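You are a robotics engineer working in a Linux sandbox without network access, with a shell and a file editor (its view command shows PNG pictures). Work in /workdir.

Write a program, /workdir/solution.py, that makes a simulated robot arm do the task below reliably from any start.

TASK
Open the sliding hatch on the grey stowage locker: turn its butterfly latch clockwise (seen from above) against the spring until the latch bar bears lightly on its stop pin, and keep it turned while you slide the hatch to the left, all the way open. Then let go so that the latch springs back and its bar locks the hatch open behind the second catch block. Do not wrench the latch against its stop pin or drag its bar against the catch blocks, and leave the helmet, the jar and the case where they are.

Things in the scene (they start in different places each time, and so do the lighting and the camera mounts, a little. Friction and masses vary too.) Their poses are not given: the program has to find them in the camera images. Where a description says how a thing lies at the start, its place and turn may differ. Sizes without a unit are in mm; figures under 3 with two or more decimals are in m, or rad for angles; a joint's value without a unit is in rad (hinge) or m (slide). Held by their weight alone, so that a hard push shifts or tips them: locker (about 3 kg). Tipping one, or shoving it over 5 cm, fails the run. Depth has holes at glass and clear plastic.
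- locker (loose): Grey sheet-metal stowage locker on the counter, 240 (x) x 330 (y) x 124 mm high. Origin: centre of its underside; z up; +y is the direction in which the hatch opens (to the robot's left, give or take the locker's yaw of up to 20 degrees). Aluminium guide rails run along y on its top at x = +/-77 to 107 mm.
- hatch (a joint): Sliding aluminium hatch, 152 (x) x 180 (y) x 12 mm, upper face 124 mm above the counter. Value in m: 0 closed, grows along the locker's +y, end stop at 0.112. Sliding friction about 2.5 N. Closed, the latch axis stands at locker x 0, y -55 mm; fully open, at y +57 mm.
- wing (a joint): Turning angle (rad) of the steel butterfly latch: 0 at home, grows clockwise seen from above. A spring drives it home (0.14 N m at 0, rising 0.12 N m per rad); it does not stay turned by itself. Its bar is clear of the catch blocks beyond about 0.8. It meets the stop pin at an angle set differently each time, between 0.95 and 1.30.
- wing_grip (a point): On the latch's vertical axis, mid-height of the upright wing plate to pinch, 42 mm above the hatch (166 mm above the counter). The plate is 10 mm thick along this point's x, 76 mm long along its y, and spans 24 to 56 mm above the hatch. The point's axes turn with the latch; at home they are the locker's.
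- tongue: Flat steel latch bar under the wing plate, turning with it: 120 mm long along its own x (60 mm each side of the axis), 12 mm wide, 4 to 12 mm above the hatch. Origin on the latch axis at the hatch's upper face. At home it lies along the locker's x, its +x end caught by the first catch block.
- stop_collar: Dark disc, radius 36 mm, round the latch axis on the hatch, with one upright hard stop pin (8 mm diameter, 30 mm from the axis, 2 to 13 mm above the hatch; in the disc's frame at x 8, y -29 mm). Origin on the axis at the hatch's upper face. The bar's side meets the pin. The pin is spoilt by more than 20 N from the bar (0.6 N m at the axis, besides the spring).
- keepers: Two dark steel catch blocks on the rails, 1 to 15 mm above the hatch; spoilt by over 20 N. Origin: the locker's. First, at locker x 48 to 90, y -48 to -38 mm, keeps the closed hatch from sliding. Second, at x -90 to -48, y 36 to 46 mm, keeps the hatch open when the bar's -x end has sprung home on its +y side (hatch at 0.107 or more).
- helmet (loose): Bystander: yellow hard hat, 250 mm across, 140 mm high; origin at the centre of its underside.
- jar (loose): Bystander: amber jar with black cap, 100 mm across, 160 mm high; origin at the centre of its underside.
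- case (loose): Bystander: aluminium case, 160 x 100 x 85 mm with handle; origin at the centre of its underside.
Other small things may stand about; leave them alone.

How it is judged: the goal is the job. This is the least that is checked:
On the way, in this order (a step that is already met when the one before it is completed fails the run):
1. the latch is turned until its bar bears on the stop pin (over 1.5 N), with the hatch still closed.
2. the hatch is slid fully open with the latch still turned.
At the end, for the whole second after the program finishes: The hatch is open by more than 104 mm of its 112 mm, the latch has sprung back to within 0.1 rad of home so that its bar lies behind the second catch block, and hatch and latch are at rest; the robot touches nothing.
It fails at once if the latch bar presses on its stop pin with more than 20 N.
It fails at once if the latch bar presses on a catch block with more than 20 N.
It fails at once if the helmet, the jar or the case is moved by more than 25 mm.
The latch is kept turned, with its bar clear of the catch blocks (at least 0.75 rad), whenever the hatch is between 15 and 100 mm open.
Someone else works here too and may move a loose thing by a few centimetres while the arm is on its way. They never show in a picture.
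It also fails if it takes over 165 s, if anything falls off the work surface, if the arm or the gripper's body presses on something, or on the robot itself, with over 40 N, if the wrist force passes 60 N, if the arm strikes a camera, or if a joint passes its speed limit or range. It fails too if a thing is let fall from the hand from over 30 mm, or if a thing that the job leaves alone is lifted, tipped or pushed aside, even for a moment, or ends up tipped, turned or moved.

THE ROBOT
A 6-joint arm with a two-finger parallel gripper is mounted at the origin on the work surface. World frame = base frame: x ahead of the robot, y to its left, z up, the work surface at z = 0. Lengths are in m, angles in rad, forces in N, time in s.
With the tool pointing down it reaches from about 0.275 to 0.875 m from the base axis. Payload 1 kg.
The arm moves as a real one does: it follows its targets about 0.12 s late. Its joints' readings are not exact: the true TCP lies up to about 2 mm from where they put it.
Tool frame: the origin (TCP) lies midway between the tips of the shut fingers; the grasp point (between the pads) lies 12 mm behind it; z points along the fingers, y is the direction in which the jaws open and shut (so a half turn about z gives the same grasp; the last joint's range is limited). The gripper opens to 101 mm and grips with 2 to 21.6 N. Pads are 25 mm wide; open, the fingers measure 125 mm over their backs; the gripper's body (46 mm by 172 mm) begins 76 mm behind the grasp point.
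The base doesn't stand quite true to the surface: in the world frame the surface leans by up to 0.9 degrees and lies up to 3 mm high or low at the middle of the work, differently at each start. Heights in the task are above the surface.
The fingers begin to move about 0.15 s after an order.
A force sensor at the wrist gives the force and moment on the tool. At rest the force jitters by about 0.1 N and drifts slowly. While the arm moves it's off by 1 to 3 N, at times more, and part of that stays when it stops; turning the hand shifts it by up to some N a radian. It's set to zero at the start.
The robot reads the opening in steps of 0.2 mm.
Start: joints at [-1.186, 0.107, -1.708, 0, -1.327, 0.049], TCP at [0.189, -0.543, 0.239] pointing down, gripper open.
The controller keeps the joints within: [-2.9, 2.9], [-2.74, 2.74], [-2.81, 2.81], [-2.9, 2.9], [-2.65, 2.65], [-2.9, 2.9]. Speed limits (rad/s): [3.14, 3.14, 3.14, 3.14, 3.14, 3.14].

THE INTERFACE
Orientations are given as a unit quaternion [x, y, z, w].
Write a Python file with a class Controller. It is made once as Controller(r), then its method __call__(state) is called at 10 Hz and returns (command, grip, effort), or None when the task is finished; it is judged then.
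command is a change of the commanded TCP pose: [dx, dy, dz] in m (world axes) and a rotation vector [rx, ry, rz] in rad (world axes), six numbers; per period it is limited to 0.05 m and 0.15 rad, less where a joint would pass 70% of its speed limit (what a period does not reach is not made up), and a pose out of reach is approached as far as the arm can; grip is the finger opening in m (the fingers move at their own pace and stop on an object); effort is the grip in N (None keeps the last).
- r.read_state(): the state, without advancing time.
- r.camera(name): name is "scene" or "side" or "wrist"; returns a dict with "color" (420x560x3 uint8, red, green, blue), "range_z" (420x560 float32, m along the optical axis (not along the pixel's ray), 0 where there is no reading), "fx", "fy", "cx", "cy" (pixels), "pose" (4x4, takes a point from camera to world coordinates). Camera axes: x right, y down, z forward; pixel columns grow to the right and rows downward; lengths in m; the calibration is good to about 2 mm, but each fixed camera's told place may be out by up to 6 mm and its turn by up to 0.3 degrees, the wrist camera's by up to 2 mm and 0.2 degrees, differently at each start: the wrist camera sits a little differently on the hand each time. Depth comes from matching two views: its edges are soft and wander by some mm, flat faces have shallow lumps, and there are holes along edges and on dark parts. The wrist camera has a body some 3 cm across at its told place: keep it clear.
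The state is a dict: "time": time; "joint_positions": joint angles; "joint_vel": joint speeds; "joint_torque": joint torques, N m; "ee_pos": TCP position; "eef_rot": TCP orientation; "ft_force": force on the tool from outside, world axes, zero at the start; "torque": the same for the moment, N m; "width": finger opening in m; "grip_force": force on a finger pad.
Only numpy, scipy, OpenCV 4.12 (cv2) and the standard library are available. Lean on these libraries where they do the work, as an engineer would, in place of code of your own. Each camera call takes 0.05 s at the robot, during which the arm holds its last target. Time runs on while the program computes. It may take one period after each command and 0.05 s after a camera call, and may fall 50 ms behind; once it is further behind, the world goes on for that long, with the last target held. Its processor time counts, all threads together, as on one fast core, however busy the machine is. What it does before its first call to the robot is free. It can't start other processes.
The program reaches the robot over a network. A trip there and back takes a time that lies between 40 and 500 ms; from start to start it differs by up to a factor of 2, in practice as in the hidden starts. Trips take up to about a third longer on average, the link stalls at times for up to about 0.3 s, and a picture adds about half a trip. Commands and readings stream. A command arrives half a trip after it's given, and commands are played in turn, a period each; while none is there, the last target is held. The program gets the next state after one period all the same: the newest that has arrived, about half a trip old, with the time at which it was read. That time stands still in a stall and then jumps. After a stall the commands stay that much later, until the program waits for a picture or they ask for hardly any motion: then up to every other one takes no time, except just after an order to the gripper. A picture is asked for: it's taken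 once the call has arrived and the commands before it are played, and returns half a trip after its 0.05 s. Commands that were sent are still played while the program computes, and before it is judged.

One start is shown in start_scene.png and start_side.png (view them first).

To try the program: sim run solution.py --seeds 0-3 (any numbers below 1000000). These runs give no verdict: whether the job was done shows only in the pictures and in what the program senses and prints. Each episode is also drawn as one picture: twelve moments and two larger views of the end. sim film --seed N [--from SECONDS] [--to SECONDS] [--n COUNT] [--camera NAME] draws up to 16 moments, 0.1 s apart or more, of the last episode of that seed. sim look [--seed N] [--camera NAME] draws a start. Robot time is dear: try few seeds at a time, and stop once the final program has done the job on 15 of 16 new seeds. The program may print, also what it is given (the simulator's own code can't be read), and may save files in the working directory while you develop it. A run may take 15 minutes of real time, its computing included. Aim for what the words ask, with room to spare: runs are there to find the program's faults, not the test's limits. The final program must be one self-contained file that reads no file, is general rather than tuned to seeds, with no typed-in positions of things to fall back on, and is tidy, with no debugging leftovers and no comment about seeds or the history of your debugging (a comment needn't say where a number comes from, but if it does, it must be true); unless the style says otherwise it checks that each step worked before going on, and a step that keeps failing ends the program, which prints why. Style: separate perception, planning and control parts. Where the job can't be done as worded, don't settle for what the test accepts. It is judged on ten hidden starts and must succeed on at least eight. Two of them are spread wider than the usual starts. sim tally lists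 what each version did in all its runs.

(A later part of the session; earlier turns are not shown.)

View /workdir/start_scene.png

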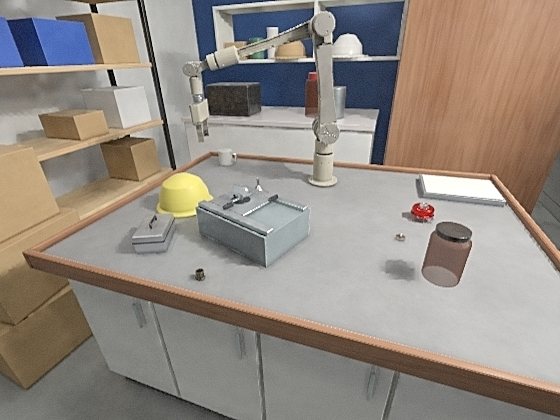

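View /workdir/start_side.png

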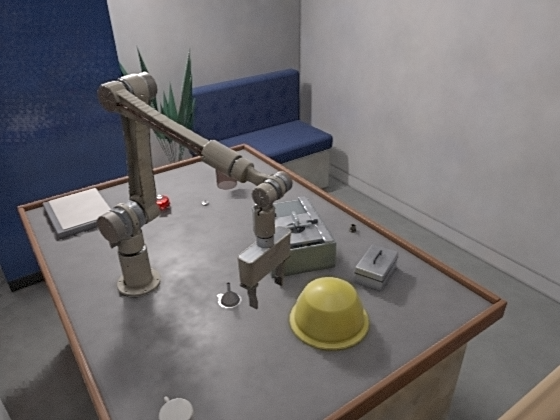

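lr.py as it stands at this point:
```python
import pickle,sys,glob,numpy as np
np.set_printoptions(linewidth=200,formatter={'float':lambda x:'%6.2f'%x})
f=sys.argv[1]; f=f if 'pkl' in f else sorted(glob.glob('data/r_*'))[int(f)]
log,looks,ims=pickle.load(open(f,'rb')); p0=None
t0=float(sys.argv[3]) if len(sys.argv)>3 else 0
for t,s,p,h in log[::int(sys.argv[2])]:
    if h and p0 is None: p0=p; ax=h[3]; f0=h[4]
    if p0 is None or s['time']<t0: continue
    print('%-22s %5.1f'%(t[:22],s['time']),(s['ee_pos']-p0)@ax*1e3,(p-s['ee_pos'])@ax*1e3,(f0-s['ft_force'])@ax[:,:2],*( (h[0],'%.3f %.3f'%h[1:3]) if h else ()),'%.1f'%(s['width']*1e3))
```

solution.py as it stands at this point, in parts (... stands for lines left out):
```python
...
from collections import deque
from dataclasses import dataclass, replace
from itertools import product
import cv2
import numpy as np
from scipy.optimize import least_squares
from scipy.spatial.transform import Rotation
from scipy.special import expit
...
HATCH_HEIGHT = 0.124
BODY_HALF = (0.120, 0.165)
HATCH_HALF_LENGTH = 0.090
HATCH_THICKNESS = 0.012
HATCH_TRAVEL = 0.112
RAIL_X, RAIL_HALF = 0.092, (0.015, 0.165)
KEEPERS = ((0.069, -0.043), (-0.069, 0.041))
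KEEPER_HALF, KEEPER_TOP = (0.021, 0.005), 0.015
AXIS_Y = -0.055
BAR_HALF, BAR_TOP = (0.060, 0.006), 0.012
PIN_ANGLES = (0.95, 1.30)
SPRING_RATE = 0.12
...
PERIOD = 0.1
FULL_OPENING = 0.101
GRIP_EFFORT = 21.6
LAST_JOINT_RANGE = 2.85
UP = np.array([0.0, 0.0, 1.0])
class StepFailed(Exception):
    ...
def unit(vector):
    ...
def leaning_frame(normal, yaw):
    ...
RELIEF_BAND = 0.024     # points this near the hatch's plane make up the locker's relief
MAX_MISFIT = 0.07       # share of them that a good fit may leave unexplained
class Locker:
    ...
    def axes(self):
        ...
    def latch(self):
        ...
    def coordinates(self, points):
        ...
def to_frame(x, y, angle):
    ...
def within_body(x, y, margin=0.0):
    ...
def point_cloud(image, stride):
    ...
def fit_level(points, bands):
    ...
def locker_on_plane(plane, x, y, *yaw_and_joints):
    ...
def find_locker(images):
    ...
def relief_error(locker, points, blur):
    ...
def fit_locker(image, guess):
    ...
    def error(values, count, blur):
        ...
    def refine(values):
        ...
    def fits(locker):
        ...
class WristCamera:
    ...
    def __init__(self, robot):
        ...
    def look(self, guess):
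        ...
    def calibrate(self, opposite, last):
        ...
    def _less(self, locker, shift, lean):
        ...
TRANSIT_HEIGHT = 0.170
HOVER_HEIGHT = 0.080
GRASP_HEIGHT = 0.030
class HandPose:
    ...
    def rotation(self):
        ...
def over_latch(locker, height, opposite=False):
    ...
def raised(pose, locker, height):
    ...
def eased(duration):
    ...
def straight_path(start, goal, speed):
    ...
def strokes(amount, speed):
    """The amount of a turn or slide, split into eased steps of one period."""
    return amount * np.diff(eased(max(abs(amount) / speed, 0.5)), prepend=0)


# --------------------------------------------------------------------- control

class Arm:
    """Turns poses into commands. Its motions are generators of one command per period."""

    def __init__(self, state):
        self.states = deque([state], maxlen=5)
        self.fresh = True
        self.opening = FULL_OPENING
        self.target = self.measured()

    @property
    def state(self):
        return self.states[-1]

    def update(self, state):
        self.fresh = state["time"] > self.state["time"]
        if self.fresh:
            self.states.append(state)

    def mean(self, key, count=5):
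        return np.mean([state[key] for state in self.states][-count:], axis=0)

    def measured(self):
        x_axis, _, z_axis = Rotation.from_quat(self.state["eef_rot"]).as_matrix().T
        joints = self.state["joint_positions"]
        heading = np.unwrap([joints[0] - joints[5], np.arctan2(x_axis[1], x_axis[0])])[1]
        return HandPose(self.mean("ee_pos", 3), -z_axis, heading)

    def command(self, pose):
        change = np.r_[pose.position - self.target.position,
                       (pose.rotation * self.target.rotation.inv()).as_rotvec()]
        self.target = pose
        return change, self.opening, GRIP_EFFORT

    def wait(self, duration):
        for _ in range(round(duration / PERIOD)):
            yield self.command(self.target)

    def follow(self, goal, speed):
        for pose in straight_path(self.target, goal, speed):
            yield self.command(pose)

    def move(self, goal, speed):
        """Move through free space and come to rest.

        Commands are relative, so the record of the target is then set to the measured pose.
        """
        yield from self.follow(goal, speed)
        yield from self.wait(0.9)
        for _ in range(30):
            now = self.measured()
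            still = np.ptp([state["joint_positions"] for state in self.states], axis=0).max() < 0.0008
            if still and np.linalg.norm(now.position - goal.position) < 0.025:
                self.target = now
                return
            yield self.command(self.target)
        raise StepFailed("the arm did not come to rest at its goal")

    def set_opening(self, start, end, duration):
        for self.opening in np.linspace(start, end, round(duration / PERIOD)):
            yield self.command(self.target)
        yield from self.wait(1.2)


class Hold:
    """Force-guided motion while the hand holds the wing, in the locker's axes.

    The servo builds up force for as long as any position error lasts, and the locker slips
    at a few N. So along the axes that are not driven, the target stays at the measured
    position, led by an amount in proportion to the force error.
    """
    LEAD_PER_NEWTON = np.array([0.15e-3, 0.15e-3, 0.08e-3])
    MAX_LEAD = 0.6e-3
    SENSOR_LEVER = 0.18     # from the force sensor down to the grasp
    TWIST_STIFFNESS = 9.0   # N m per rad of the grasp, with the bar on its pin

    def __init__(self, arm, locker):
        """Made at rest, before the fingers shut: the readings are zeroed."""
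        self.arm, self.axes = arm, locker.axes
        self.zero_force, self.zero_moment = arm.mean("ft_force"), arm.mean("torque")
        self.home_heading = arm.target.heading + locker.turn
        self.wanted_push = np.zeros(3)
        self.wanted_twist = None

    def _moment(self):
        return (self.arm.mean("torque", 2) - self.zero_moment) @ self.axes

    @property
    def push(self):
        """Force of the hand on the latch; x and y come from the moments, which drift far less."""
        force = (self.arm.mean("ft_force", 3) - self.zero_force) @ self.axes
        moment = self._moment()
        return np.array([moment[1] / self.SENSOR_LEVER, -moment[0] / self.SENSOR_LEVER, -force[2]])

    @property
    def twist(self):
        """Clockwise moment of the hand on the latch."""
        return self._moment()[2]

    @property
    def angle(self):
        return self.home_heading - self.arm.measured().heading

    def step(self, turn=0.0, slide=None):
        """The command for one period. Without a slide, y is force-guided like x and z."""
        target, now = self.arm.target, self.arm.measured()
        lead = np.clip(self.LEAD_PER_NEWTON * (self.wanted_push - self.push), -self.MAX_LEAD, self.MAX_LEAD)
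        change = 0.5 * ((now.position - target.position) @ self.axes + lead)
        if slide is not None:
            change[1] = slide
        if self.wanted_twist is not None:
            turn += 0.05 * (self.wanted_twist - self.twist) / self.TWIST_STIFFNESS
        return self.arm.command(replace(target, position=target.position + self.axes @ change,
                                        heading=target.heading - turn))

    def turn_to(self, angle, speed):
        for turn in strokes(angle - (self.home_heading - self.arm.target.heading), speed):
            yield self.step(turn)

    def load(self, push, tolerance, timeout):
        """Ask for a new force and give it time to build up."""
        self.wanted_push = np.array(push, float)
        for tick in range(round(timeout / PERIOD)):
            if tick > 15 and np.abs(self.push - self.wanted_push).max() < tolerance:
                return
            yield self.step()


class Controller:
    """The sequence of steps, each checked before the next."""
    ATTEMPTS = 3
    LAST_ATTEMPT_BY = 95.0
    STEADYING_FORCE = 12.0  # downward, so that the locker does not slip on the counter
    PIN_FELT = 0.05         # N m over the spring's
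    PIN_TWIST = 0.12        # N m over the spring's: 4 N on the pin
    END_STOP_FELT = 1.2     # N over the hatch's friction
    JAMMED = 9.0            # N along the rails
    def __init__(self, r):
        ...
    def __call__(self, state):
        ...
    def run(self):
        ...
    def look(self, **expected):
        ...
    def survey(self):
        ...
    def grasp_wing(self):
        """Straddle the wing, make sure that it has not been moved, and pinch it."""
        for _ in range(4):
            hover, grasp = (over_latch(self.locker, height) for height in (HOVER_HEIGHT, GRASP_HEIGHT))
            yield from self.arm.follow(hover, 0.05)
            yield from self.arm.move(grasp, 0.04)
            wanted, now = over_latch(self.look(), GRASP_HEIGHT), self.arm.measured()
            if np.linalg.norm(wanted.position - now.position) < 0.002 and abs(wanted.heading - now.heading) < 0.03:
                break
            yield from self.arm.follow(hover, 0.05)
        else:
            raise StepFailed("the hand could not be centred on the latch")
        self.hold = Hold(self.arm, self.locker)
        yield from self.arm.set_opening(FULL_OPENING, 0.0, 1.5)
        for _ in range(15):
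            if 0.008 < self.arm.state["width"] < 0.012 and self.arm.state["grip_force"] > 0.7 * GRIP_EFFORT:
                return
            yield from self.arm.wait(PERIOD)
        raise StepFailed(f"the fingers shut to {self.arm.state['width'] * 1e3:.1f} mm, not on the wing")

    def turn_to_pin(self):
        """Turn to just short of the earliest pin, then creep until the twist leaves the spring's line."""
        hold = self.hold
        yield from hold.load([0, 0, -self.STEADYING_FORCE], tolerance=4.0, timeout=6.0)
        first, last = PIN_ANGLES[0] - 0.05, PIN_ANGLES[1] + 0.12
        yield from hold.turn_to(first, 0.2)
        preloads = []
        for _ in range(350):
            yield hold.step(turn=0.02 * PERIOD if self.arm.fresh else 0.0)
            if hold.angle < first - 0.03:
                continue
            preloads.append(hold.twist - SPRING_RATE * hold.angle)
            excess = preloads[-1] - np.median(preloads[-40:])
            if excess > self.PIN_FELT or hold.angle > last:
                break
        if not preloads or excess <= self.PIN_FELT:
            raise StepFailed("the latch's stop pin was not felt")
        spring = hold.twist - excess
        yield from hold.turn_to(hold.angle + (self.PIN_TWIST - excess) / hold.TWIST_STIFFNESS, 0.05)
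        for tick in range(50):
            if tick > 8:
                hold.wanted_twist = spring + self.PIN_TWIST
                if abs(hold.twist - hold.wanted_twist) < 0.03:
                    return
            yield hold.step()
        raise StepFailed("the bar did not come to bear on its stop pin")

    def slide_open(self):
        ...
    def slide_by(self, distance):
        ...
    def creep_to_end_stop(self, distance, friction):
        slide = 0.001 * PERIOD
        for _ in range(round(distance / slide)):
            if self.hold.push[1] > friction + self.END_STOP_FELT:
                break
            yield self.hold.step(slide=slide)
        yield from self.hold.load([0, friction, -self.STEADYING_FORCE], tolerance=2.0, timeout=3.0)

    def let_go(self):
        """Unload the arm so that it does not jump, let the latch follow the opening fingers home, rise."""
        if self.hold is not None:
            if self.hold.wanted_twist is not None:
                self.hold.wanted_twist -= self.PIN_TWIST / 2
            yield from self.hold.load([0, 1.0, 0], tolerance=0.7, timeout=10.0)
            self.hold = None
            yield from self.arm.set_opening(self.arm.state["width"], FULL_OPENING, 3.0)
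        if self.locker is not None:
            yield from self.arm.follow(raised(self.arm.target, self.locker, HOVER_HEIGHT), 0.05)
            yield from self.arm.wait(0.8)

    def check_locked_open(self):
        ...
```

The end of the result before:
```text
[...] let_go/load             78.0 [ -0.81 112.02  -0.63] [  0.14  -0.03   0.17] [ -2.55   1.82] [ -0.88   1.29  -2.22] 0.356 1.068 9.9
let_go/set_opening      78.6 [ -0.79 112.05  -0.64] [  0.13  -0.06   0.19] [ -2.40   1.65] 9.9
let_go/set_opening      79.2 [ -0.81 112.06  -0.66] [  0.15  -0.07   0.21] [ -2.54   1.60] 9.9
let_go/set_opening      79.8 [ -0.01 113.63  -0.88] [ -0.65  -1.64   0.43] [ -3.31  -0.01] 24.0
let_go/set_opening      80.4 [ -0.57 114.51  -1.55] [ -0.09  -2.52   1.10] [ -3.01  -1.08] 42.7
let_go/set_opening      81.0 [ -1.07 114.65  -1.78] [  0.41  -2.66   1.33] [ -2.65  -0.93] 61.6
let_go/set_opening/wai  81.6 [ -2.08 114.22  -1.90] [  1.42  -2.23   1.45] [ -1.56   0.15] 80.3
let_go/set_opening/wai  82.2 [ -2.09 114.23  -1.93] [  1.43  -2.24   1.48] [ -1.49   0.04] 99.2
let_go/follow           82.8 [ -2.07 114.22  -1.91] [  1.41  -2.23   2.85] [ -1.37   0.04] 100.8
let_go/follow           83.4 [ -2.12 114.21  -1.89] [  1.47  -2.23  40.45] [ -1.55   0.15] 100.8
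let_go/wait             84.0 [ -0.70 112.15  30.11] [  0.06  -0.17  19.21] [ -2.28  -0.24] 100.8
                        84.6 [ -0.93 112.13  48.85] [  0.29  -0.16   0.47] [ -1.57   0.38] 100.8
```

```bash
cd /workdir; python3 lr.py -1 12 | head -50;  python3 lr.py -1 2 88
```

```bash
cd /workdir; sim film --seed 2 --from 90 --to 94.5 --n 16 --camera wrist
```

```text
grasp_wing/set_opening  26.1 [ -0.08   0.01  -0.15] [  0.08  -0.01   0.15] [  0.04   0.09] [  0.01  -0.03   0.01] -0.004 -0.002 100.8
grasp_wing/set_opening  27.3 [ -0.10   0.03  -0.16] [  0.10  -0.03   0.16] [  0.28   0.26] [  0.02  -0.06   0.05] -0.008 -0.002 20.0
turn_to_pin/load        28.5 [  0.12   0.00  -0.18] [  0.03   0.01  -0.56] [  0.03   0.47] [ -0.17  -0.03   0.19] -0.006 -0.001 9.9
turn_to_pin/load        29.7 [  0.16  -0.01  -0.19] [ -0.23   0.08  -0.60] [  1.60  -0.10] [  1.61  -0.54  -3.74] -0.022 -0.002 9.9
turn_to_pin/load        30.9 [  0.14   0.00  -0.24] [ -0.30   0.10  -0.48] [  2.07  -0.27] [  2.13  -0.70  -5.70] -0.019 -0.002 9.9
turn_to_pin/load        32.1 [  0.19   0.02  -0.17] [ -0.34   0.09  -0.54] [  1.92  -0.21] [  2.08  -0.72  -5.65] -0.022 -0.002 9.9
turn_to_pin/load        33.3 [  0.15   0.01  -0.23] [ -0.30   0.09  -0.49] [  2.11  -0.28] [  2.10  -0.66  -5.67] -0.023 -0.002 9.9
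turn_to_pin/turn_to     34.5 [  0.16  -0.00  -0.21] [ -0.31   0.11  -0.50] [  1.85  -0.37] [  2.07  -0.69  -5.62] -0.018 -0.002 9.9
turn_to_pin/turn_to     35.7 [  0.20   0.01  -0.20] [ -0.33   0.09  -0.55] [  1.69  -0.48] [  2.12  -0.62  -5.19] 0.154 0.096 9.9
turn_to_pin/turn_to     36.9 [  0.30  -0.02  -0.20] [ -0.33   0.07  -0.54] [  1.04  -0.42] [  2.01  -0.58  -5.26] 0.189 0.403 9.9
turn_to_pin/turn_to     38.1 [  0.38  -0.09  -0.19] [ -0.30   0.08  -0.53] [  1.15  -0.08] [  1.94  -0.47  -5.56] 0.228 0.731 9.9
turn_to_pin             39.3 [  0.43  -0.13  -0.20] [ -0.30   0.06  -0.56] [  1.31  -0.33] [  1.98  -0.45  -5.14] 0.239 0.888 9.9
turn_to_pin             40.5 [  0.43  -0.17  -0.20] [ -0.29   0.08  -0.55] [  1.31  -0.24] [  1.93  -0.41  -5.15] 0.248 0.912 9.9
turn_to_pin             41.7 [  0.45  -0.16  -0.20] [ -0.30   0.06  -0.56] [  1.16  -0.21] [  1.98  -0.40  -5.17] 0.251 0.936 9.9
turn_to_pin             42.9 [  0.44  -0.14  -0.24] [ -0.29   0.05  -0.50] [  1.15  -0.17] [  1.91  -0.39  -5.48] 0.252 0.959 9.9
turn_to_pin             44.1 [  0.45  -0.15  -0.21] [ -0.30   0.06  -0.53] [  0.92  -0.26] [  1.95  -0.38  -5.39] 0.258 0.983 9.9
turn_to_pin             45.3 [  0.47  -0.19  -0.17] [ -0.30   0.07  -0.56] [  1.31  -0.35] [  1.91  -0.37  -5.35] 0.257 1.007 9.9
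turn_to_pin             46.5 [  0.46  -0.18  -0.21] [ -0.29   0.06  -0.55] [  0.94  -0.11] [  1.89  -0.35  -5.15] 0.260 1.031 9.9
turn_to_pin             47.7 [  0.47  -0.20  -0.21] [ -0.30   0.06  -0.52] [  1.13  -0.20] [  1.93  -0.36  -5.46] 0.261 1.055 9.9
turn_to_pin             48.9 [  0.45  -0.19  -0.24] [ -0.28   0.06  -0.52] [  1.09  -0.13] [  1.92  -0.37  -5.34] 0.266 1.079 9.9
turn_to_pin             50.1 [  0.47  -0.19  -0.20] [ -0.29   0.03  -0.55] [  0.87  -0.09] [  1.94  -0.34  -5.30] 0.269 1.103 9.9
turn_to_pin             51.3 [  0.47  -0.22  -0.22] [ -0.30   0.06  -0.53] [  0.97  -0.35] [  1.97  -0.33  -5.34] 0.270 1.127 9.9
turn_to_pin             52.5 [  0.46  -0.21  -0.24] [ -0.28   0.04  -0.50] [  0.94  -0.23] [  1.93  -0.29  -5.39] 0.272 1.150 9.9
turn_to_pin/turn_to     53.7 [  0.48  -0.23  -0.23] [ -0.27   0.05  -0.52] [  0.98  -0.46] [  1.89  -0.31  -5.11] 0.341 1.171 9.9
turn_to_pin             54.9 [  0.48  -0.25  -0.21] [ -0.29   0.07  -0.53] [  1.16  -0.21] [  1.97  -0.33  -5.56] 0.279 1.165 9.9
turn_to_pin             56.1 [  0.48  -0.24  -0.22] [ -0.30   0.07  -0.51] [  1.24  -0.16] [  2.00  -0.30  -5.58] 0.287 1.166 9.9
turn_to_pin             57.3 [  0.50  -0.18  -0.21] [ -0.30   0.02  -0.53] [  1.06  -0.25] [  1.93  -0.33  -5.40] 0.348 1.171 9.9
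slide_open/slide_by     58.5 [  0.52  -0.21  -0.22] [ -0.30   1.57  -0.52] [  1.17  -0.29] [  1.89  -0.31  -5.48] 0.372 1.174 9.9
slide_open/slide_by     59.7 [  0.48   3.53  -0.24] [ -0.32  14.53  -0.51] [  1.57   2.86] [  2.27   1.80  -5.54] 0.386 1.177 9.9
slide_open/slide_by     60.9 [  0.30  23.51  -0.32] [ -0.29  13.02  -0.48] [  1.73   2.44] [  2.26   1.81  -5.58] 0.392 1.177 9.9
slide_open/slide_by     62.9 [  0.19  37.17  -0.35] [ -0.34   3.16  -0.52] [  1.41   2.32] [  2.25   1.72  -5.71] 0.399 1.177 9.9
slide_open/slide_by     64.1 [  0.16  40.44  -0.37] [ -0.31  10.45  -0.49] [  1.66   2.57] [  2.20   1.80  -5.70] 0.399 1.177 9.9
slide_open/slide_by     65.3 [  0.01  55.09  -0.43] [ -0.30  14.85  -0.49] [  1.61   2.32] [  2.29   1.82  -5.44] 0.395 1.178 9.9
slide_open/slide_by     66.5 [ -0.14  75.73  -0.49] [ -0.31  14.95  -0.50] [  1.76   2.44] [  2.31   1.83  -5.45] 0.397 1.178 9.9
slide_open/slide_by     67.7 [ -0.30  95.29  -0.53] [ -0.30  11.04  -0.52] [  0.98   2.55] [  2.00   1.84  -5.58] 0.397 1.177 9.9
slide_open/slide_by     68.9 [ -0.40 107.11  -0.56] [ -0.26   3.53  -0.53] [  0.40   2.39] [  1.73   1.88  -5.65] 0.398 1.177 9.9
slide_open/creep_to_en  70.9 [ -0.42 108.64  -0.59] [ -0.26   3.19  -0.49] [  0.74   2.52] [  1.68   1.89  -5.88] 0.396 1.177 9.9
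slide_open/creep_to_en  72.1 [ -0.43 109.84  -0.58] [ -0.26   3.20  -0.52] [  0.65   2.33] [  1.69   1.90  -5.71] 0.400 1.177 9.9
slide_open/creep_to_en  73.3 [ -0.45 111.00  -0.62] [ -0.26   3.24  -0.47] [  0.57   2.48] [  1.70   1.92  -5.97] 0.402 1.177 9.9
slide_open/creep_to_en  74.5 [ -0.46 111.78  -0.60] [ -0.26   3.65  -0.49] [  0.91   2.67] [  1.66   2.26  -5.98] 0.396 1.177 9.9
slide_open/creep_to_en  75.7 [ -0.47 111.76  -0.62] [ -0.24   0.42  -0.49] [  1.12   3.92] [  1.66   3.19  -5.92] 0.392 1.178 9.9
slide_open/creep_to_en  76.9 [ -0.44 111.74  -0.60] [ -0.31   0.24  -0.44] [  1.29   0.25] [  2.11   0.14  -6.39] 0.382 1.176 9.9
slide_open/creep_to_en  78.1 [ -0.46 111.75  -0.62] [ -0.31   0.26  -0.44] [  1.04   0.17] [  2.13   0.19  -6.34] 0.395 1.177 9.9
let_go/load             80.1 [ -0.48 111.77  -0.63] [ -0.27   0.12   0.52] [  0.64   0.09] [  1.86   0.12  -6.10] 0.398 1.177 9.9
let_go/load             81.3 [ -0.47 111.75  -0.62] [ -0.23   0.14   0.45] [  0.33   0.19] [  1.57   0.09  -5.41] 0.372 1.174 9.9
let_go/load             82.5 [ -0.48 111.76  -0.59] [ -0.23   0.13   0.42] [  0.59   0.34] [  1.60   0.11  -5.54] 0.355 1.172 9.9
let_go/load             83.7 [ -0.48 111.77  -0.60] [ -0.23   0.12   0.43] [  0.42   0.21] [  1.61   0.09  -5.29] 0.340 1.172 9.9
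let_go/load             84.9 [ -0.45 111.76  -0.58] [ -0.26   0.14   0.43] [  0.40   0.42] [  1.61   0.13  -5.34] 0.342 1.171 9.9
let_go/load             86.1 [ -0.47 111.79  -0.59] [ -0.25   0.09   0.42] [  0.48   0.28] [  1.60   0.16  -5.26] 0.336 1.171 9.9
let_go/load             87.3 [ -0.47 111.76  -0.60] [ -0.25   0.13   0.42] [  0.57   0.43] [  1.61   0.11  -5.31] 0.339 1.171 9.9
let_go/load             88.1 [ -0.47 111.77  -0.60] [ -0.24   0.11   0.43] [  0.38   0.34] [  1.61   0.15  -5.37] 0.340 1.171 9.9
let_go/load             88.3 [ -0.47 111.75  -0.61] [ -0.25   0.13   0.43] [  0.53   0.16] [  1.60   0.16  -5.25] 0.343 1.171 9.9
let_go/load             88.5 [ -0.49 111.75  -0.58] [ -0.23   0.14   0.40] [  0.56   0.40] [  1.59   0.13  -5.31] 0.335 1.171 9.9
let_go/load             88.7 [ -0.48 111.76  -0.60] [ -0.24   0.13   0.43] [  0.55   0.26] [  1.61   0.12  -5.25] 0.335 1.171 9.9
let_go/load             88.9 [ -0.45 111.75  -0.58] [ -0.26   0.14   0.40] [  0.37   0.40] [  1.63   0.13  -5.21] 0.341 1.171 9.9
let_go/load             89.1 [ -0.48 111.74  -0.61] [ -0.23   0.14   0.44] [  0.47   0.22] [  1.63   0.14  -5.30] 0.330 1.171 9.9
let_go/set_opening      89.3 [ -0.47 111.80  -0.59] [ -0.25   0.08   0.41] [  0.49   0.15] 9.9
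let_go/set_opening      89.5 [ -0.48 111.75  -0.61] [ -0.24   0.12   0.43] [  0.55   0.11] 9.9
let_go/set_opening      89.7 [ -0.50 111.75  -0.61] [ -0.22   0.13   0.44] [  0.42   0.36] 9.9
let_go/set_opening      89.9 [ -0.46 111.76  -0.58] [ -0.26   0.12   0.41] [  0.61   0.15] 9.9
let_go/set_opening      90.1 [ -0.15 111.94  -0.65] [ -0.57  -0.06   0.48] [  0.01  -0.28] 11.7
let_go/set_opening      90.3 [ -0.08 112.26  -1.00] [ -0.64  -0.38   0.83] [ -0.21  -0.45] 17.6
let_go/set_opening      90.5 [ -0.35 112.27  -1.42] [ -0.37  -0.39   1.25] [ -1.87  -0.50] 24.0
let_go/set_opening      90.7 [ -0.39 112.48  -1.67] [ -0.33  -0.60   1.49] [ -2.86  -0.92] 30.1
let_go/set_opening      90.9 [ -0.37 112.98  -1.58] [ -0.35  -1.10   1.40] [ -3.55  -1.65] 36.5
let_go/set_opening      91.1 [ -0.36 113.49  -1.12] [ -0.36  -1.61   0.95] [ -4.66  -2.36] 42.7
let_go/set_opening      91.3 [ -0.49 113.56  -0.52] [ -0.23  -1.68   0.34] [ -4.37  -2.50] 49.1
let_go/set_opening      91.5 [ -0.31 113.65  -0.25] [ -0.41  -1.77   0.08] [ -4.80  -3.15] 55.2
let_go/set_opening      91.7 [  0.26 113.70  -0.13] [ -0.98  -1.82  -0.04] [ -5.53  -2.89] 61.6
let_go/set_opening      91.9 [  0.47 113.69  -0.15] [ -1.19  -1.82  -0.03] [ -5.58  -2.79] 67.8
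let_go/set_opening      92.1 [ -1.15 113.34   0.13] [  0.43  -1.46  -0.30] [ -3.36  -2.35] 74.1
let_go/set_opening/wai  92.3 [ -2.43 112.34   0.15] [  1.71  -0.46  -0.32] [ -2.34  -1.38] 80.3
let_go/set_opening/wai  92.5 [ -3.68 111.49  -0.14] [  2.96   0.39  -0.03] [ -0.95  -0.57] 86.7
let_go/set_opening/wai  92.7 [ -4.50 110.82  -0.58] [  3.78   1.06   0.41] [ -0.78  -0.49] 93.1
let_go/set_opening/wai  92.9 [ -4.61 110.80  -0.46] [  3.89   1.08   0.28] [ -0.58  -0.10] 99.2
let_go/set_opening/wai  93.1 [ -4.48 110.82  -0.45] [  3.76   1.06   0.28] [ -0.60  -0.30] 100.8
let_go/set_opening/wai  93.3 [ -4.50 110.81  -0.41] [  3.78   1.07   0.23] [ -0.63  -0.14] 100.8
let_go/follow           93.5 [ -4.46 110.80  -0.38] [  3.74   1.08   1.38] [ -0.43  -0.22] 100.8
let_go/follow           93.7 [ -4.52 110.79  -0.43] [  3.80   1.08   9.40] [ -0.69  -0.08] 100.8
let_go/follow           93.9 [ -4.53 110.83  -0.46] [  3.81   1.04  21.92] [ -0.61  -0.35] 100.8
let_go/follow           94.1 [ -4.55 110.81  -0.44] [  3.83   1.05  35.30] [ -0.58  -0.13] 100.8
let_go/follow           94.3 [ -3.73 110.59   1.97] [  3.03   1.27  43.57] [ -0.56   0.29] 100.8
let_go/follow           94.5 [ -1.69 111.30  13.28] [  0.99   0.55  36.63] [ -0.85  -0.55] 100.8
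let_go/wait             94.7 [ -1.06 111.74  26.70] [  0.35   0.11  23.20] [ -1.00   0.13] 100.8
let_go/wait             94.9 [ -0.81 111.90  39.36] [  0.10  -0.05  10.54] [ -0.79  -0.12] 100.8
let_go/wait             95.1 [ -0.70 112.02  47.85] [ -0.01  -0.17   2.05] [ -0.70  -0.28] 100.8
let_go/wait             95.3 [ -0.96 112.03  49.43] [  0.25  -0.18   0.47] [ -0.25  -0.21] 100.8
```

```text
picture: /workdir/pics/part_0_2.png
```

View /workdir/pics/part_0_2.png

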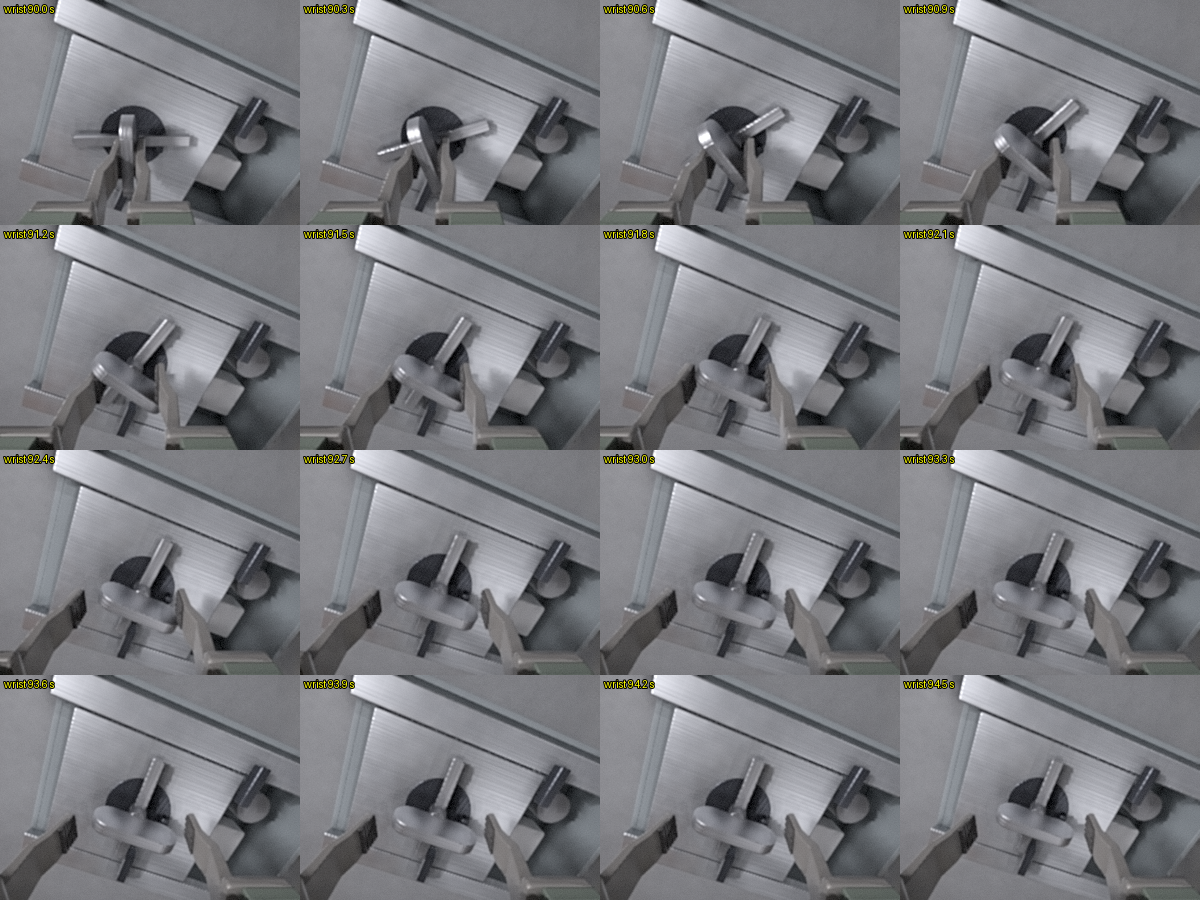

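```bash
cd /workdir; python3 - <<'E'
s=open('solution.py').read()
def rep(a,b):
    global s
    assert s.count(a)==1,a
    s=s.replace(a,b)
rep("MAX_LEAD = 0.6e-3","MAX_LEAD = 0.3e-3")
rep("STEADYING_FORCE = 12.0 ","STEADYING_FORCE = 8.0  ")
rep('''        """Made at rest, before the fingers shut: the readings are zeroed."""
''','''        """Made at rest, just before the fingers shut: the target and the readings are zeroed."""
        arm.target = arm.measured()
''')
rep('''        self.hold = Hold(self.arm, self.locker)
        yield from self.arm.set_opening(FULL_OPENING, 0.0, 1.5)
''','''        yield from self.arm.set_opening(0.03, 0.5)
        self.hold = Hold(self.arm, self.locker)
        yield from self.arm.set_opening(0.0, 0.6)
''')
rep('''    def set_opening(self, start, end, duration):
        for self.opening in np.linspace(start, end, round(duration / PERIOD)):
''','''    def set_opening(self, opening, duration):
        for width in np.linspace(self.state["width"], opening, round(duration / PERIOD)):
            self.opening = width
''')
rep('''        spring = hold.twist - excess
        yield from hold.turn_to(hold.angle + (self.PIN_TWIST - excess) / hold.TWIST_STIFFNESS, 0.05)
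''','''        spring = hold.twist - excess
''')
rep('''        """Unload the arm so that it does not jump, let the latch follow the opening fingers home, rise."""
        if self.hold is not None:
            if self.hold.wanted_twist is not None:
                self.hold.wanted_twist -= self.PIN_TWIST / 2
            yield from self.hold.load([0, 1.0, 0], tolerance=0.7, timeout=10.0)
            self.hold = None
            yield from self.arm.set_opening(self.arm.state["width"], FULL_OPENING, 3.0)
''','''        """Give way to the spring, unload the arm, open the fingers and rise.

        Released at full turn, the wing would ride on one finger and push the hatch back.
        """
        if self.hold is not None:
            self.hold.wanted_twist = None
            self.hold.wanted_push[1] = 1.0
            yield from self.hold.turn_to(min(self.hold.angle, self.RELEASE_ANGLE), 0.2)
            yield from self.hold.load([0, 1.0, 0], tolerance=1.5, timeout=7.0)
            self.hold = None
            yield from self.arm.set_opening(FULL_OPENING, 2.0)
''')
rep('''    END_STOP_FELT''' + ''' = 1.2 ''','''    RELEASE_ANGLE = 0.3
    END_STOP_FELT = 1.0 ''')
open('solution.py','w').write(s)
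E
cat solution.py dbg.py > dev.py; sim run dev.py --seeds 2-4; python3 lr.py -1 8
```

```text
seed 2: ran (91.05 s, 0.27 s of it while the program computed)
  peaks (forces smoothed over 0.04 s; joint_speed as a share of its limit): {'wrist_N': 7.3, 'joint_speed': 0.43}; upsets: ['locker was moved 19 mm at 18.0 s']
  printed:
    6.7 [535.2  54.8 125.1] yaw 0.1035 slide -0.2 turn -0.006
    10.0 [535.6  53.1 125.3] yaw 0.1034 slide 0.9 turn 0.001
    15.4 [537.   51.5 125. ] yaw 0.1023 slide -0.5 turn -0.007
    19.4 [552.9  43.6 125.1] yaw 0.0991 slide 0.0 turn -0.006
    24.6 [552.7  44.  125.1] yaw 0.1008 slide -0.4 turn -0.002
    56.6 [553.1  43.5 125. ] yaw 0.1009 slide 37.9 turn 1.173
    63.7 [552.4  44.  125. ] yaw 0.1030 slide 108.4 turn 1.173
    71.3 [552.3  44.2 125. ] yaw 0.1025 slide 111.7 turn 1.171
    88.7 [552.1  43.7 124.9] yaw 0.1018 slide 111.9 turn 0.001
    Done: hatch open 111.9 mm, latch at 0.00 rad.
    data/r_1799188560013.pkl
seed 3: ran (74.25 s, 0.28 s of it while the program computed)
  peaks (forces smoothed over 0.04 s; joint_speed as a share of its limit): {'wrist_N': 7.35, 'joint_speed': 0.43}; upsets: ['locker was moved 25 mm at 5.0 s']
  printed:
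    6.0 [617.  -78.9 124.7] yaw -0.1550 slide -0.2 turn -0.007
    9.1 [616.8 -80.8 124.7] yaw -0.1553 slide 0.5 turn -0.000
    14.4 [617.4 -79.6 124.3] yaw -0.1576 slide -0.3 turn -0.004
    18.1 [617.3 -79.6 124.4] yaw -0.1579 slide -0.7 turn -0.004
    40.9 [617.1 -80.4 124.4] yaw -0.1551 slide 37.7 turn 0.989
    47.9 [616.9 -79.9 124.3] yaw -0.1529 slide 108.5 turn 0.992
    55.6 [616.9 -79.5 124.2] yaw -0.1508 slide 111.6 turn 0.999
    72.0 [616.5 -80.  124.2] yaw -0.1549 slide 112.0 turn -0.002
    Done: hatch open 112.0 mm, latch at -0.00 rad.
    data/r_1799188552800.pkl
seed 4: ran (87.16 s, 0.17 s of it while the program computed)
  peaks (forces smoothed over 0.04 s; joint_speed as a share of its limit): {'wrist_N': 8.48, 'joint_speed': 0.43}
  printed:
    6.5 [595.2   1.4 126.1] yaw -0.3004 slide 0.4 turn 0.003
    9.9 [5.950e+02 2.000e-01 1.264e+02] yaw -0.2975 slide 0.5 turn -0.002
    15.3 [595.9   1.6 126. ] yaw -0.3040 slide -0.2 turn -0.004
    19.4 [596.    1.2 126.2] yaw -0.3019 slide -0.3 turn -0.011
    52.9 [5.956e+02 5.000e-01 1.262e+02] yaw -0.3010 slide 37.3 turn 1.173
    60.0 [595.4   1.  126.1] yaw -0.2999 slide 108.9 turn 1.174
    67.5 [595.6   1.1 126.1] yaw -0.2982 slide 111.8 turn 1.178
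    84.8 [595.3   0.9 126. ] yaw -0.2990 slide 112.0 turn -0.006
    Done: hatch open 112.0 mm, latch at -0.01 rad.
    data/r_1799188559237.pkl
seed 2 drawn, picture: /workdir/pics/film_14_2.png
seed 3 drawn, picture: /workdir/pics/film_14_3.png
seed 4 drawn, picture: /workdir/pics/film_14_4.png
3 run
grasp_wing/set_opening  27.3 [ -0.01   0.02   0.01] [  0.01  -0.02  -0.01] [  0.09  -0.03] [  0.03  -0.01  -0.02] -0.002 -0.002 29.9
grasp_wing/set_opening  28.1 [ -0.02  -0.00   0.00] [  0.02   0.00  -0.00] [  0.10  -0.02] [ -0.02  -0.01  -0.13] 0.002 -0.002 16.1
turn_to_pin/load        28.9 [  0.22  -0.03   0.01] [ -0.10   0.03  -0.15] [ -0.48   0.01] [ -0.16   0.02   0.07] -0.004 -0.001 9.9
turn_to_pin/load        29.7 [  0.23  -0.01   0.01] [  0.00   0.01  -0.30] [ -0.10  -0.06] [ -0.05  -0.05  -0.22] -0.007 -0.001 9.9
turn_to_pin/load        30.5 [  0.22  -0.00  -0.01] [ -0.08   0.04  -0.31] [  0.69  -0.27] [  0.62  -0.22  -1.69] -0.011 -0.001 9.9
turn_to_pin/load        31.3 [  0.24   0.03  -0.02] [ -0.17   0.03  -0.30] [  0.91  -0.22] [  1.21  -0.38  -2.61] -0.015 -0.002 9.9
turn_to_pin/load        32.1 [  0.27   0.02   0.02] [ -0.22   0.05  -0.33] [  1.11  -0.36] [  1.32  -0.43  -3.61] -0.013 -0.002 9.9
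turn_to_pin/turn_to     32.9 [  0.24   0.02  -0.04] [ -0.20   0.04  -0.28] [  1.24  -0.31] [  1.32  -0.36  -4.42] -0.018 -0.002 9.9
turn_to_pin/turn_to     33.7 [  0.25   0.02  -0.05] [ -0.20   0.03  -0.23] [  1.29  -0.66] [  1.35  -0.31  -5.17] 0.149 0.023 9.9
turn_to_pin/turn_to     34.5 [  0.30  -0.01  -0.03] [ -0.20   0.06  -0.22] [  0.77  -0.52] [  1.27  -0.32  -5.10] 0.174 0.164 9.9
turn_to_pin/turn_to     35.3 [  0.37  -0.01  -0.04] [ -0.21   0.03  -0.24] [  0.46  -0.09] [  1.23  -0.21  -4.93] 0.195 0.381 9.9
turn_to_pin/turn_to     36.1 [  0.43  -0.06  -0.07] [ -0.19   0.04  -0.20] [  1.36  -0.70] [  1.21  -0.17  -5.26] 0.224 0.611 9.9
turn_to_pin/turn_to     36.9 [  0.49  -0.10  -0.03] [ -0.20   0.01  -0.21] [ -0.04  -0.42] [  1.21  -0.17  -5.37] 0.239 0.800 9.9
turn_to_pin             37.7 [  0.51  -0.15  -0.03] [ -0.19   0.03  -0.21] [  0.38  -0.50] [  1.17  -0.10  -5.48] 0.246 0.892 9.9
turn_to_pin             38.5 [  0.52  -0.11  -0.03] [ -0.18  -0.01  -0.20] [  0.31  -0.25] [  1.20  -0.12  -5.39] 0.246 0.908 9.9
turn_to_pin             39.3 [  0.52  -0.14  -0.03] [ -0.19   0.01  -0.22] [  0.49  -0.42] [  1.24  -0.15  -5.40] 0.249 0.924 9.9
turn_to_pin             40.1 [  0.52  -0.17  -0.04] [ -0.19   0.03  -0.22] [  0.65  -0.23] [  1.23  -0.10  -5.41] 0.254 0.940 9.9
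turn_to_pin             40.9 [  0.52  -0.17  -0.05] [ -0.19   0.02  -0.19] [  0.23  -0.47] [  1.21  -0.10  -5.55] 0.254 0.956 9.9
turn_to_pin             41.7 [  0.54  -0.16  -0.03] [ -0.19   0.02  -0.22] [  0.36  -0.28] [  1.24  -0.10  -5.36] 0.261 0.972 9.9
turn_to_pin             42.5 [  0.52  -0.14  -0.05] [ -0.17  -0.00  -0.19] [  0.38  -0.37] [  1.17  -0.11  -5.63] 0.258 0.988 9.9
turn_to_pin             43.3 [  0.55  -0.17  -0.02] [ -0.20   0.01  -0.20] [  0.26  -0.44] [  1.22  -0.08  -5.67] 0.255 1.004 9.9
turn_to_pin             44.1 [  0.54  -0.16  -0.04] [ -0.19   0.01  -0.19] [  0.12  -0.33] [  1.21  -0.08  -5.57] 0.268 1.019 9.9
turn_to_pin             44.9 [  0.59  -0.18  -0.00] [ -0.22   0.00  -0.23] [  0.26  -0.60] [  1.20  -0.06  -5.46] 0.266 1.035 9.9
turn_to_pin             45.7 [  0.55  -0.20  -0.03] [ -0.19   0.02  -0.21] [  0.30  -0.24] [  1.19  -0.06  -5.44] 0.268 1.051 9.9
turn_to_pin             46.5 [  0.55  -0.19  -0.04] [ -0.18   0.02  -0.21] [  0.15  -0.18] [  1.15  -0.05  -5.34] 0.270 1.067 9.9
turn_to_pin             47.3 [  0.53  -0.19  -0.04] [ -0.16   0.00  -0.20] [  0.39  -0.08] [  1.17  -0.06  -5.35] 0.270 1.083 9.9
turn_to_pin             48.1 [  0.56  -0.19  -0.03] [ -0.19   0.01  -0.21] [  0.07  -0.31] [  1.21  -0.03  -5.58] 0.273 1.099 9.9
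turn_to_pin             48.9 [  0.53  -0.20  -0.07] [ -0.17   0.02  -0.18] [  0.30  -0.19] [  1.18  -0.07  -5.53] 0.277 1.115 9.9
turn_to_pin             49.7 [  0.57  -0.23  -0.04] [ -0.20   0.01  -0.21] [  0.07  -0.66] [  1.23  -0.03  -5.45] 0.281 1.131 9.9
turn_to_pin             50.5 [  0.55  -0.22  -0.05] [ -0.18   0.02  -0.20] [  0.02  -0.38] [  1.21  -0.05  -5.50] 0.280 1.147 9.9
turn_to_pin             51.3 [  0.56  -0.23  -0.05] [ -0.19   0.01  -0.20] [  0.17  -0.41] [  1.21  -0.03  -5.52] 0.281 1.163 9.9
turn_to_pin             52.1 [  0.59  -0.23  -0.04] [ -0.19   0.00  -0.20] [ -0.10  -0.44] [  1.12  -0.01  -5.57] 0.380 1.174 9.9
slide_open/slide_by     52.9 [  0.59  -0.23  -0.04] [ -0.16   0.11  -0.20] [  0.31  -0.52] [  1.10  -0.04  -5.52] 0.429 1.179 9.9
slide_open/slide_by     53.7 [  0.57  -0.23  -0.06] [ -0.15   6.93  -0.17] [  0.15  -0.26] [  1.14   0.09  -5.60] 0.435 1.179 9.9
slide_open/slide_by     54.5 [  0.54   5.13  -0.07] [ -0.20  14.64  -0.20] [  1.01   2.03] [  1.57   1.88  -5.54] 0.416 1.179 9.9
slide_open/slide_by     55.3 [  0.42  18.51  -0.13] [ -0.18  14.34  -0.17] [  0.78   2.07] [  1.49   1.92  -5.57] 0.412 1.178 9.9
slide_open/slide_by     56.1 [  0.32  31.32  -0.17] [ -0.20   8.35  -0.17] [  1.09   2.35] [  1.54   1.90  -5.72] 0.408 1.178 9.9
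slide_open/slide_by     57.7 [  0.27  37.39  -0.18] [ -0.23   3.29  -0.20] [  0.73   2.39] [  1.48   1.82  -5.67] 0.411 1.178 9.9
slide_open/slide_by     58.5 [  0.22  38.63  -0.21] [ -0.19   8.54  -0.19] [  0.79   2.43] [  1.46   1.88  -5.56] 0.406 1.178 9.9
slide_open/slide_by     59.3 [  0.19  45.56  -0.23] [ -0.20  12.64  -0.18] [  0.87   2.17] [  1.50   1.91  -5.61] 0.408 1.178 9.9
slide_open/slide_by     60.1 [  0.10  56.95  -0.25] [ -0.21  14.82  -0.19] [  1.28   1.74] [  1.54   1.93  -5.62] 0.408 1.177 9.9
slide_open/slide_by     60.9 [ -0.02  70.67  -0.30] [ -0.20  15.17  -0.18] [  1.07   2.10] [  1.56   1.91  -5.69] 0.403 1.177 9.9
slide_open/slide_by     61.7 [ -0.14  84.72  -0.35] [ -0.19  13.66  -0.16] [  0.59   2.15] [  1.45   1.90  -5.86] 0.408 1.177 9.9
slide_open/slide_by     62.5 [ -0.26  96.99  -0.41] [ -0.14  10.41  -0.16] [  0.05   2.26] [  1.11   1.91  -5.65] 0.402 1.177 9.9
slide_open/slide_by     63.3 [ -0.29 105.61  -0.41] [ -0.15   5.25  -0.20] [  0.42   1.95] [  0.90   1.93  -5.68] 0.410 1.177 9.9
slide_open/creep_to_en  64.9 [ -0.35 108.49  -0.42] [ -0.15   2.87  -0.19] [ -0.09   2.22] [  0.90   1.87  -5.71] 0.411 1.177 9.9
slide_open/creep_to_en  65.7 [ -0.37 109.12  -0.45] [ -0.12   3.03  -0.17] [ -0.04   2.14] [  0.88   1.89  -5.61] 0.404 1.177 9.9
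slide_open/creep_to_en  66.5 [ -0.35 109.87  -0.41] [ -0.16   3.08  -0.21] [  0.02   2.18] [  0.95   1.92  -5.52] 0.402 1.177 9.9
slide_open/creep_to_en  67.3 [ -0.36 110.68  -0.45] [ -0.14   3.07  -0.18] [ -0.33   1.93] [  0.89   1.92  -5.66] 0.404 1.177 9.9
slide_open/creep_to_en  68.1 [ -0.40 111.48  -0.44] [ -0.12   3.07  -0.17] [  0.03   1.89] [  0.91   1.92  -5.73] 0.403 1.177 9.9
slide_open/creep_to_en  68.9 [ -0.40 111.78  -0.48] [ -0.12   3.57  -0.15] [ -0.20   2.43] [  0.91   2.31  -5.70] 0.406 1.177 9.9
slide_open/creep_to_en  69.7 [ -0.36 111.78  -0.42] [ -0.15   2.06  -0.20] [ -0.03   3.26] [  0.87   2.92  -5.70] 0.403 1.177 9.9
slide_open/creep_to_en  70.5 [ -0.34 111.76  -0.41] [ -0.18  -0.02  -0.19] [  0.18   1.18] [  1.06   1.55  -6.02] 0.395 1.177 9.9
let_go/turn_to          71.3 [ -0.40 111.74  -0.45] [ -0.17   0.19  -0.12] [  0.00   0.40] [  1.28   0.33  -6.31] 0.389 1.176 9.9
let_go/turn_to          72.9 [ -0.39 111.75  -0.43] [ -0.17   0.10  -0.12] [  0.31   0.11] [  1.25   0.33  -6.38] 0.382 1.173 9.9
let_go/turn_to          73.7 [ -0.44 111.79  -0.45] [ -0.19   0.09  -0.12] [  0.56   0.12] [  1.38   0.28  -6.40] 0.262 1.074 9.9
let_go/turn_to          74.5 [ -0.46 111.83  -0.42] [ -0.19   0.13  -0.14] [  1.47   0.20] [  1.42   0.26  -6.21] 0.251 0.877 9.9
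let_go/turn_to          75.3 [ -0.52 111.90  -0.44] [ -0.19   0.12  -0.10] [  0.77  -0.18] [  1.47   0.17  -6.50] 0.216 0.645 9.9
let_go/turn_to          76.1 [ -0.58 111.97  -0.42] [ -0.22   0.10  -0.13] [  0.81  -0.50] [  1.57   0.10  -6.66] 0.191 0.436 9.9
let_go/load             76.9 [ -0.62 111.93  -0.43] [ -0.23   0.16   0.27] [  1.20  -0.01] [  1.58   0.15  -6.34] 0.183 0.312 9.9
let_go/load             77.7 [ -0.63 111.96  -0.42] [ -0.20   0.13   0.28] [  0.70  -0.07] [  1.27   0.10  -5.88] 0.182 0.298 9.9
let_go/load             78.5 [ -0.64 111.97  -0.43] [ -0.19   0.14   0.30] [  0.48  -0.01] [  1.26   0.12  -5.88] 0.184 0.298 9.9
let_go/load             79.3 [ -0.64 111.96  -0.44] [ -0.19   0.14   0.30] [  0.58  -0.04] [  1.30   0.13  -5.91] 0.179 0.298 9.9
let_go/load             80.1 [ -0.65 111.95  -0.46] [ -0.17   0.15   0.33] [  0.45  -0.19] [  1.29   0.12  -5.66] 0.189 0.298 9.9
let_go/load             80.9 [ -0.63 111.97  -0.44] [ -0.20   0.12   0.29] [  0.57  -0.10] [  1.26   0.13  -5.76] 0.185 0.298 9.9
let_go/load             81.7 [ -0.61 111.93  -0.41] [ -0.20   0.15   0.28] [  0.47  -0.07] [  1.27   0.12  -5.78] 0.180 0.298 9.9
let_go/load             82.5 [ -0.64 111.96  -0.45] [ -0.18   0.15   0.31] [  0.63  -0.09] [  1.26   0.11  -5.78] 0.184 0.298 9.9
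let_go/load             83.3 [ -0.64 111.96  -0.44] [ -0.19   0.14   0.29] [  0.43   0.05] [  1.27   0.13  -5.73] 0.183 0.298 9.9
let_go/set_opening      84.1 [ -0.62 111.97  -0.43] [ -0.21   0.11   0.29] [  0.47   0.09] 9.9
let_go/set_opening      84.9 [ -2.58 112.49  -2.70] [  1.75  -0.41   2.55] [ -0.13  -0.23] 35.6
let_go/set_opening/wai  85.7 [ -0.90 112.52  -0.19] [  0.07  -0.44   0.04] [ -0.18  -0.53] 73.9
let_go/set_opening/wai  86.5 [ -0.91 112.51  -0.18] [  0.08  -0.42   0.04] [ -0.17  -0.55] 100.8
let_go/follow           87.3 [ -0.91 112.51  -0.19] [  0.08  -0.43  28.56] [ -0.38  -0.54] 100.8
let_go/wait             88.1 [ -0.69 112.10  33.73] [ -0.15  -0.03  16.33] [  0.45  -0.51] 100.8
```

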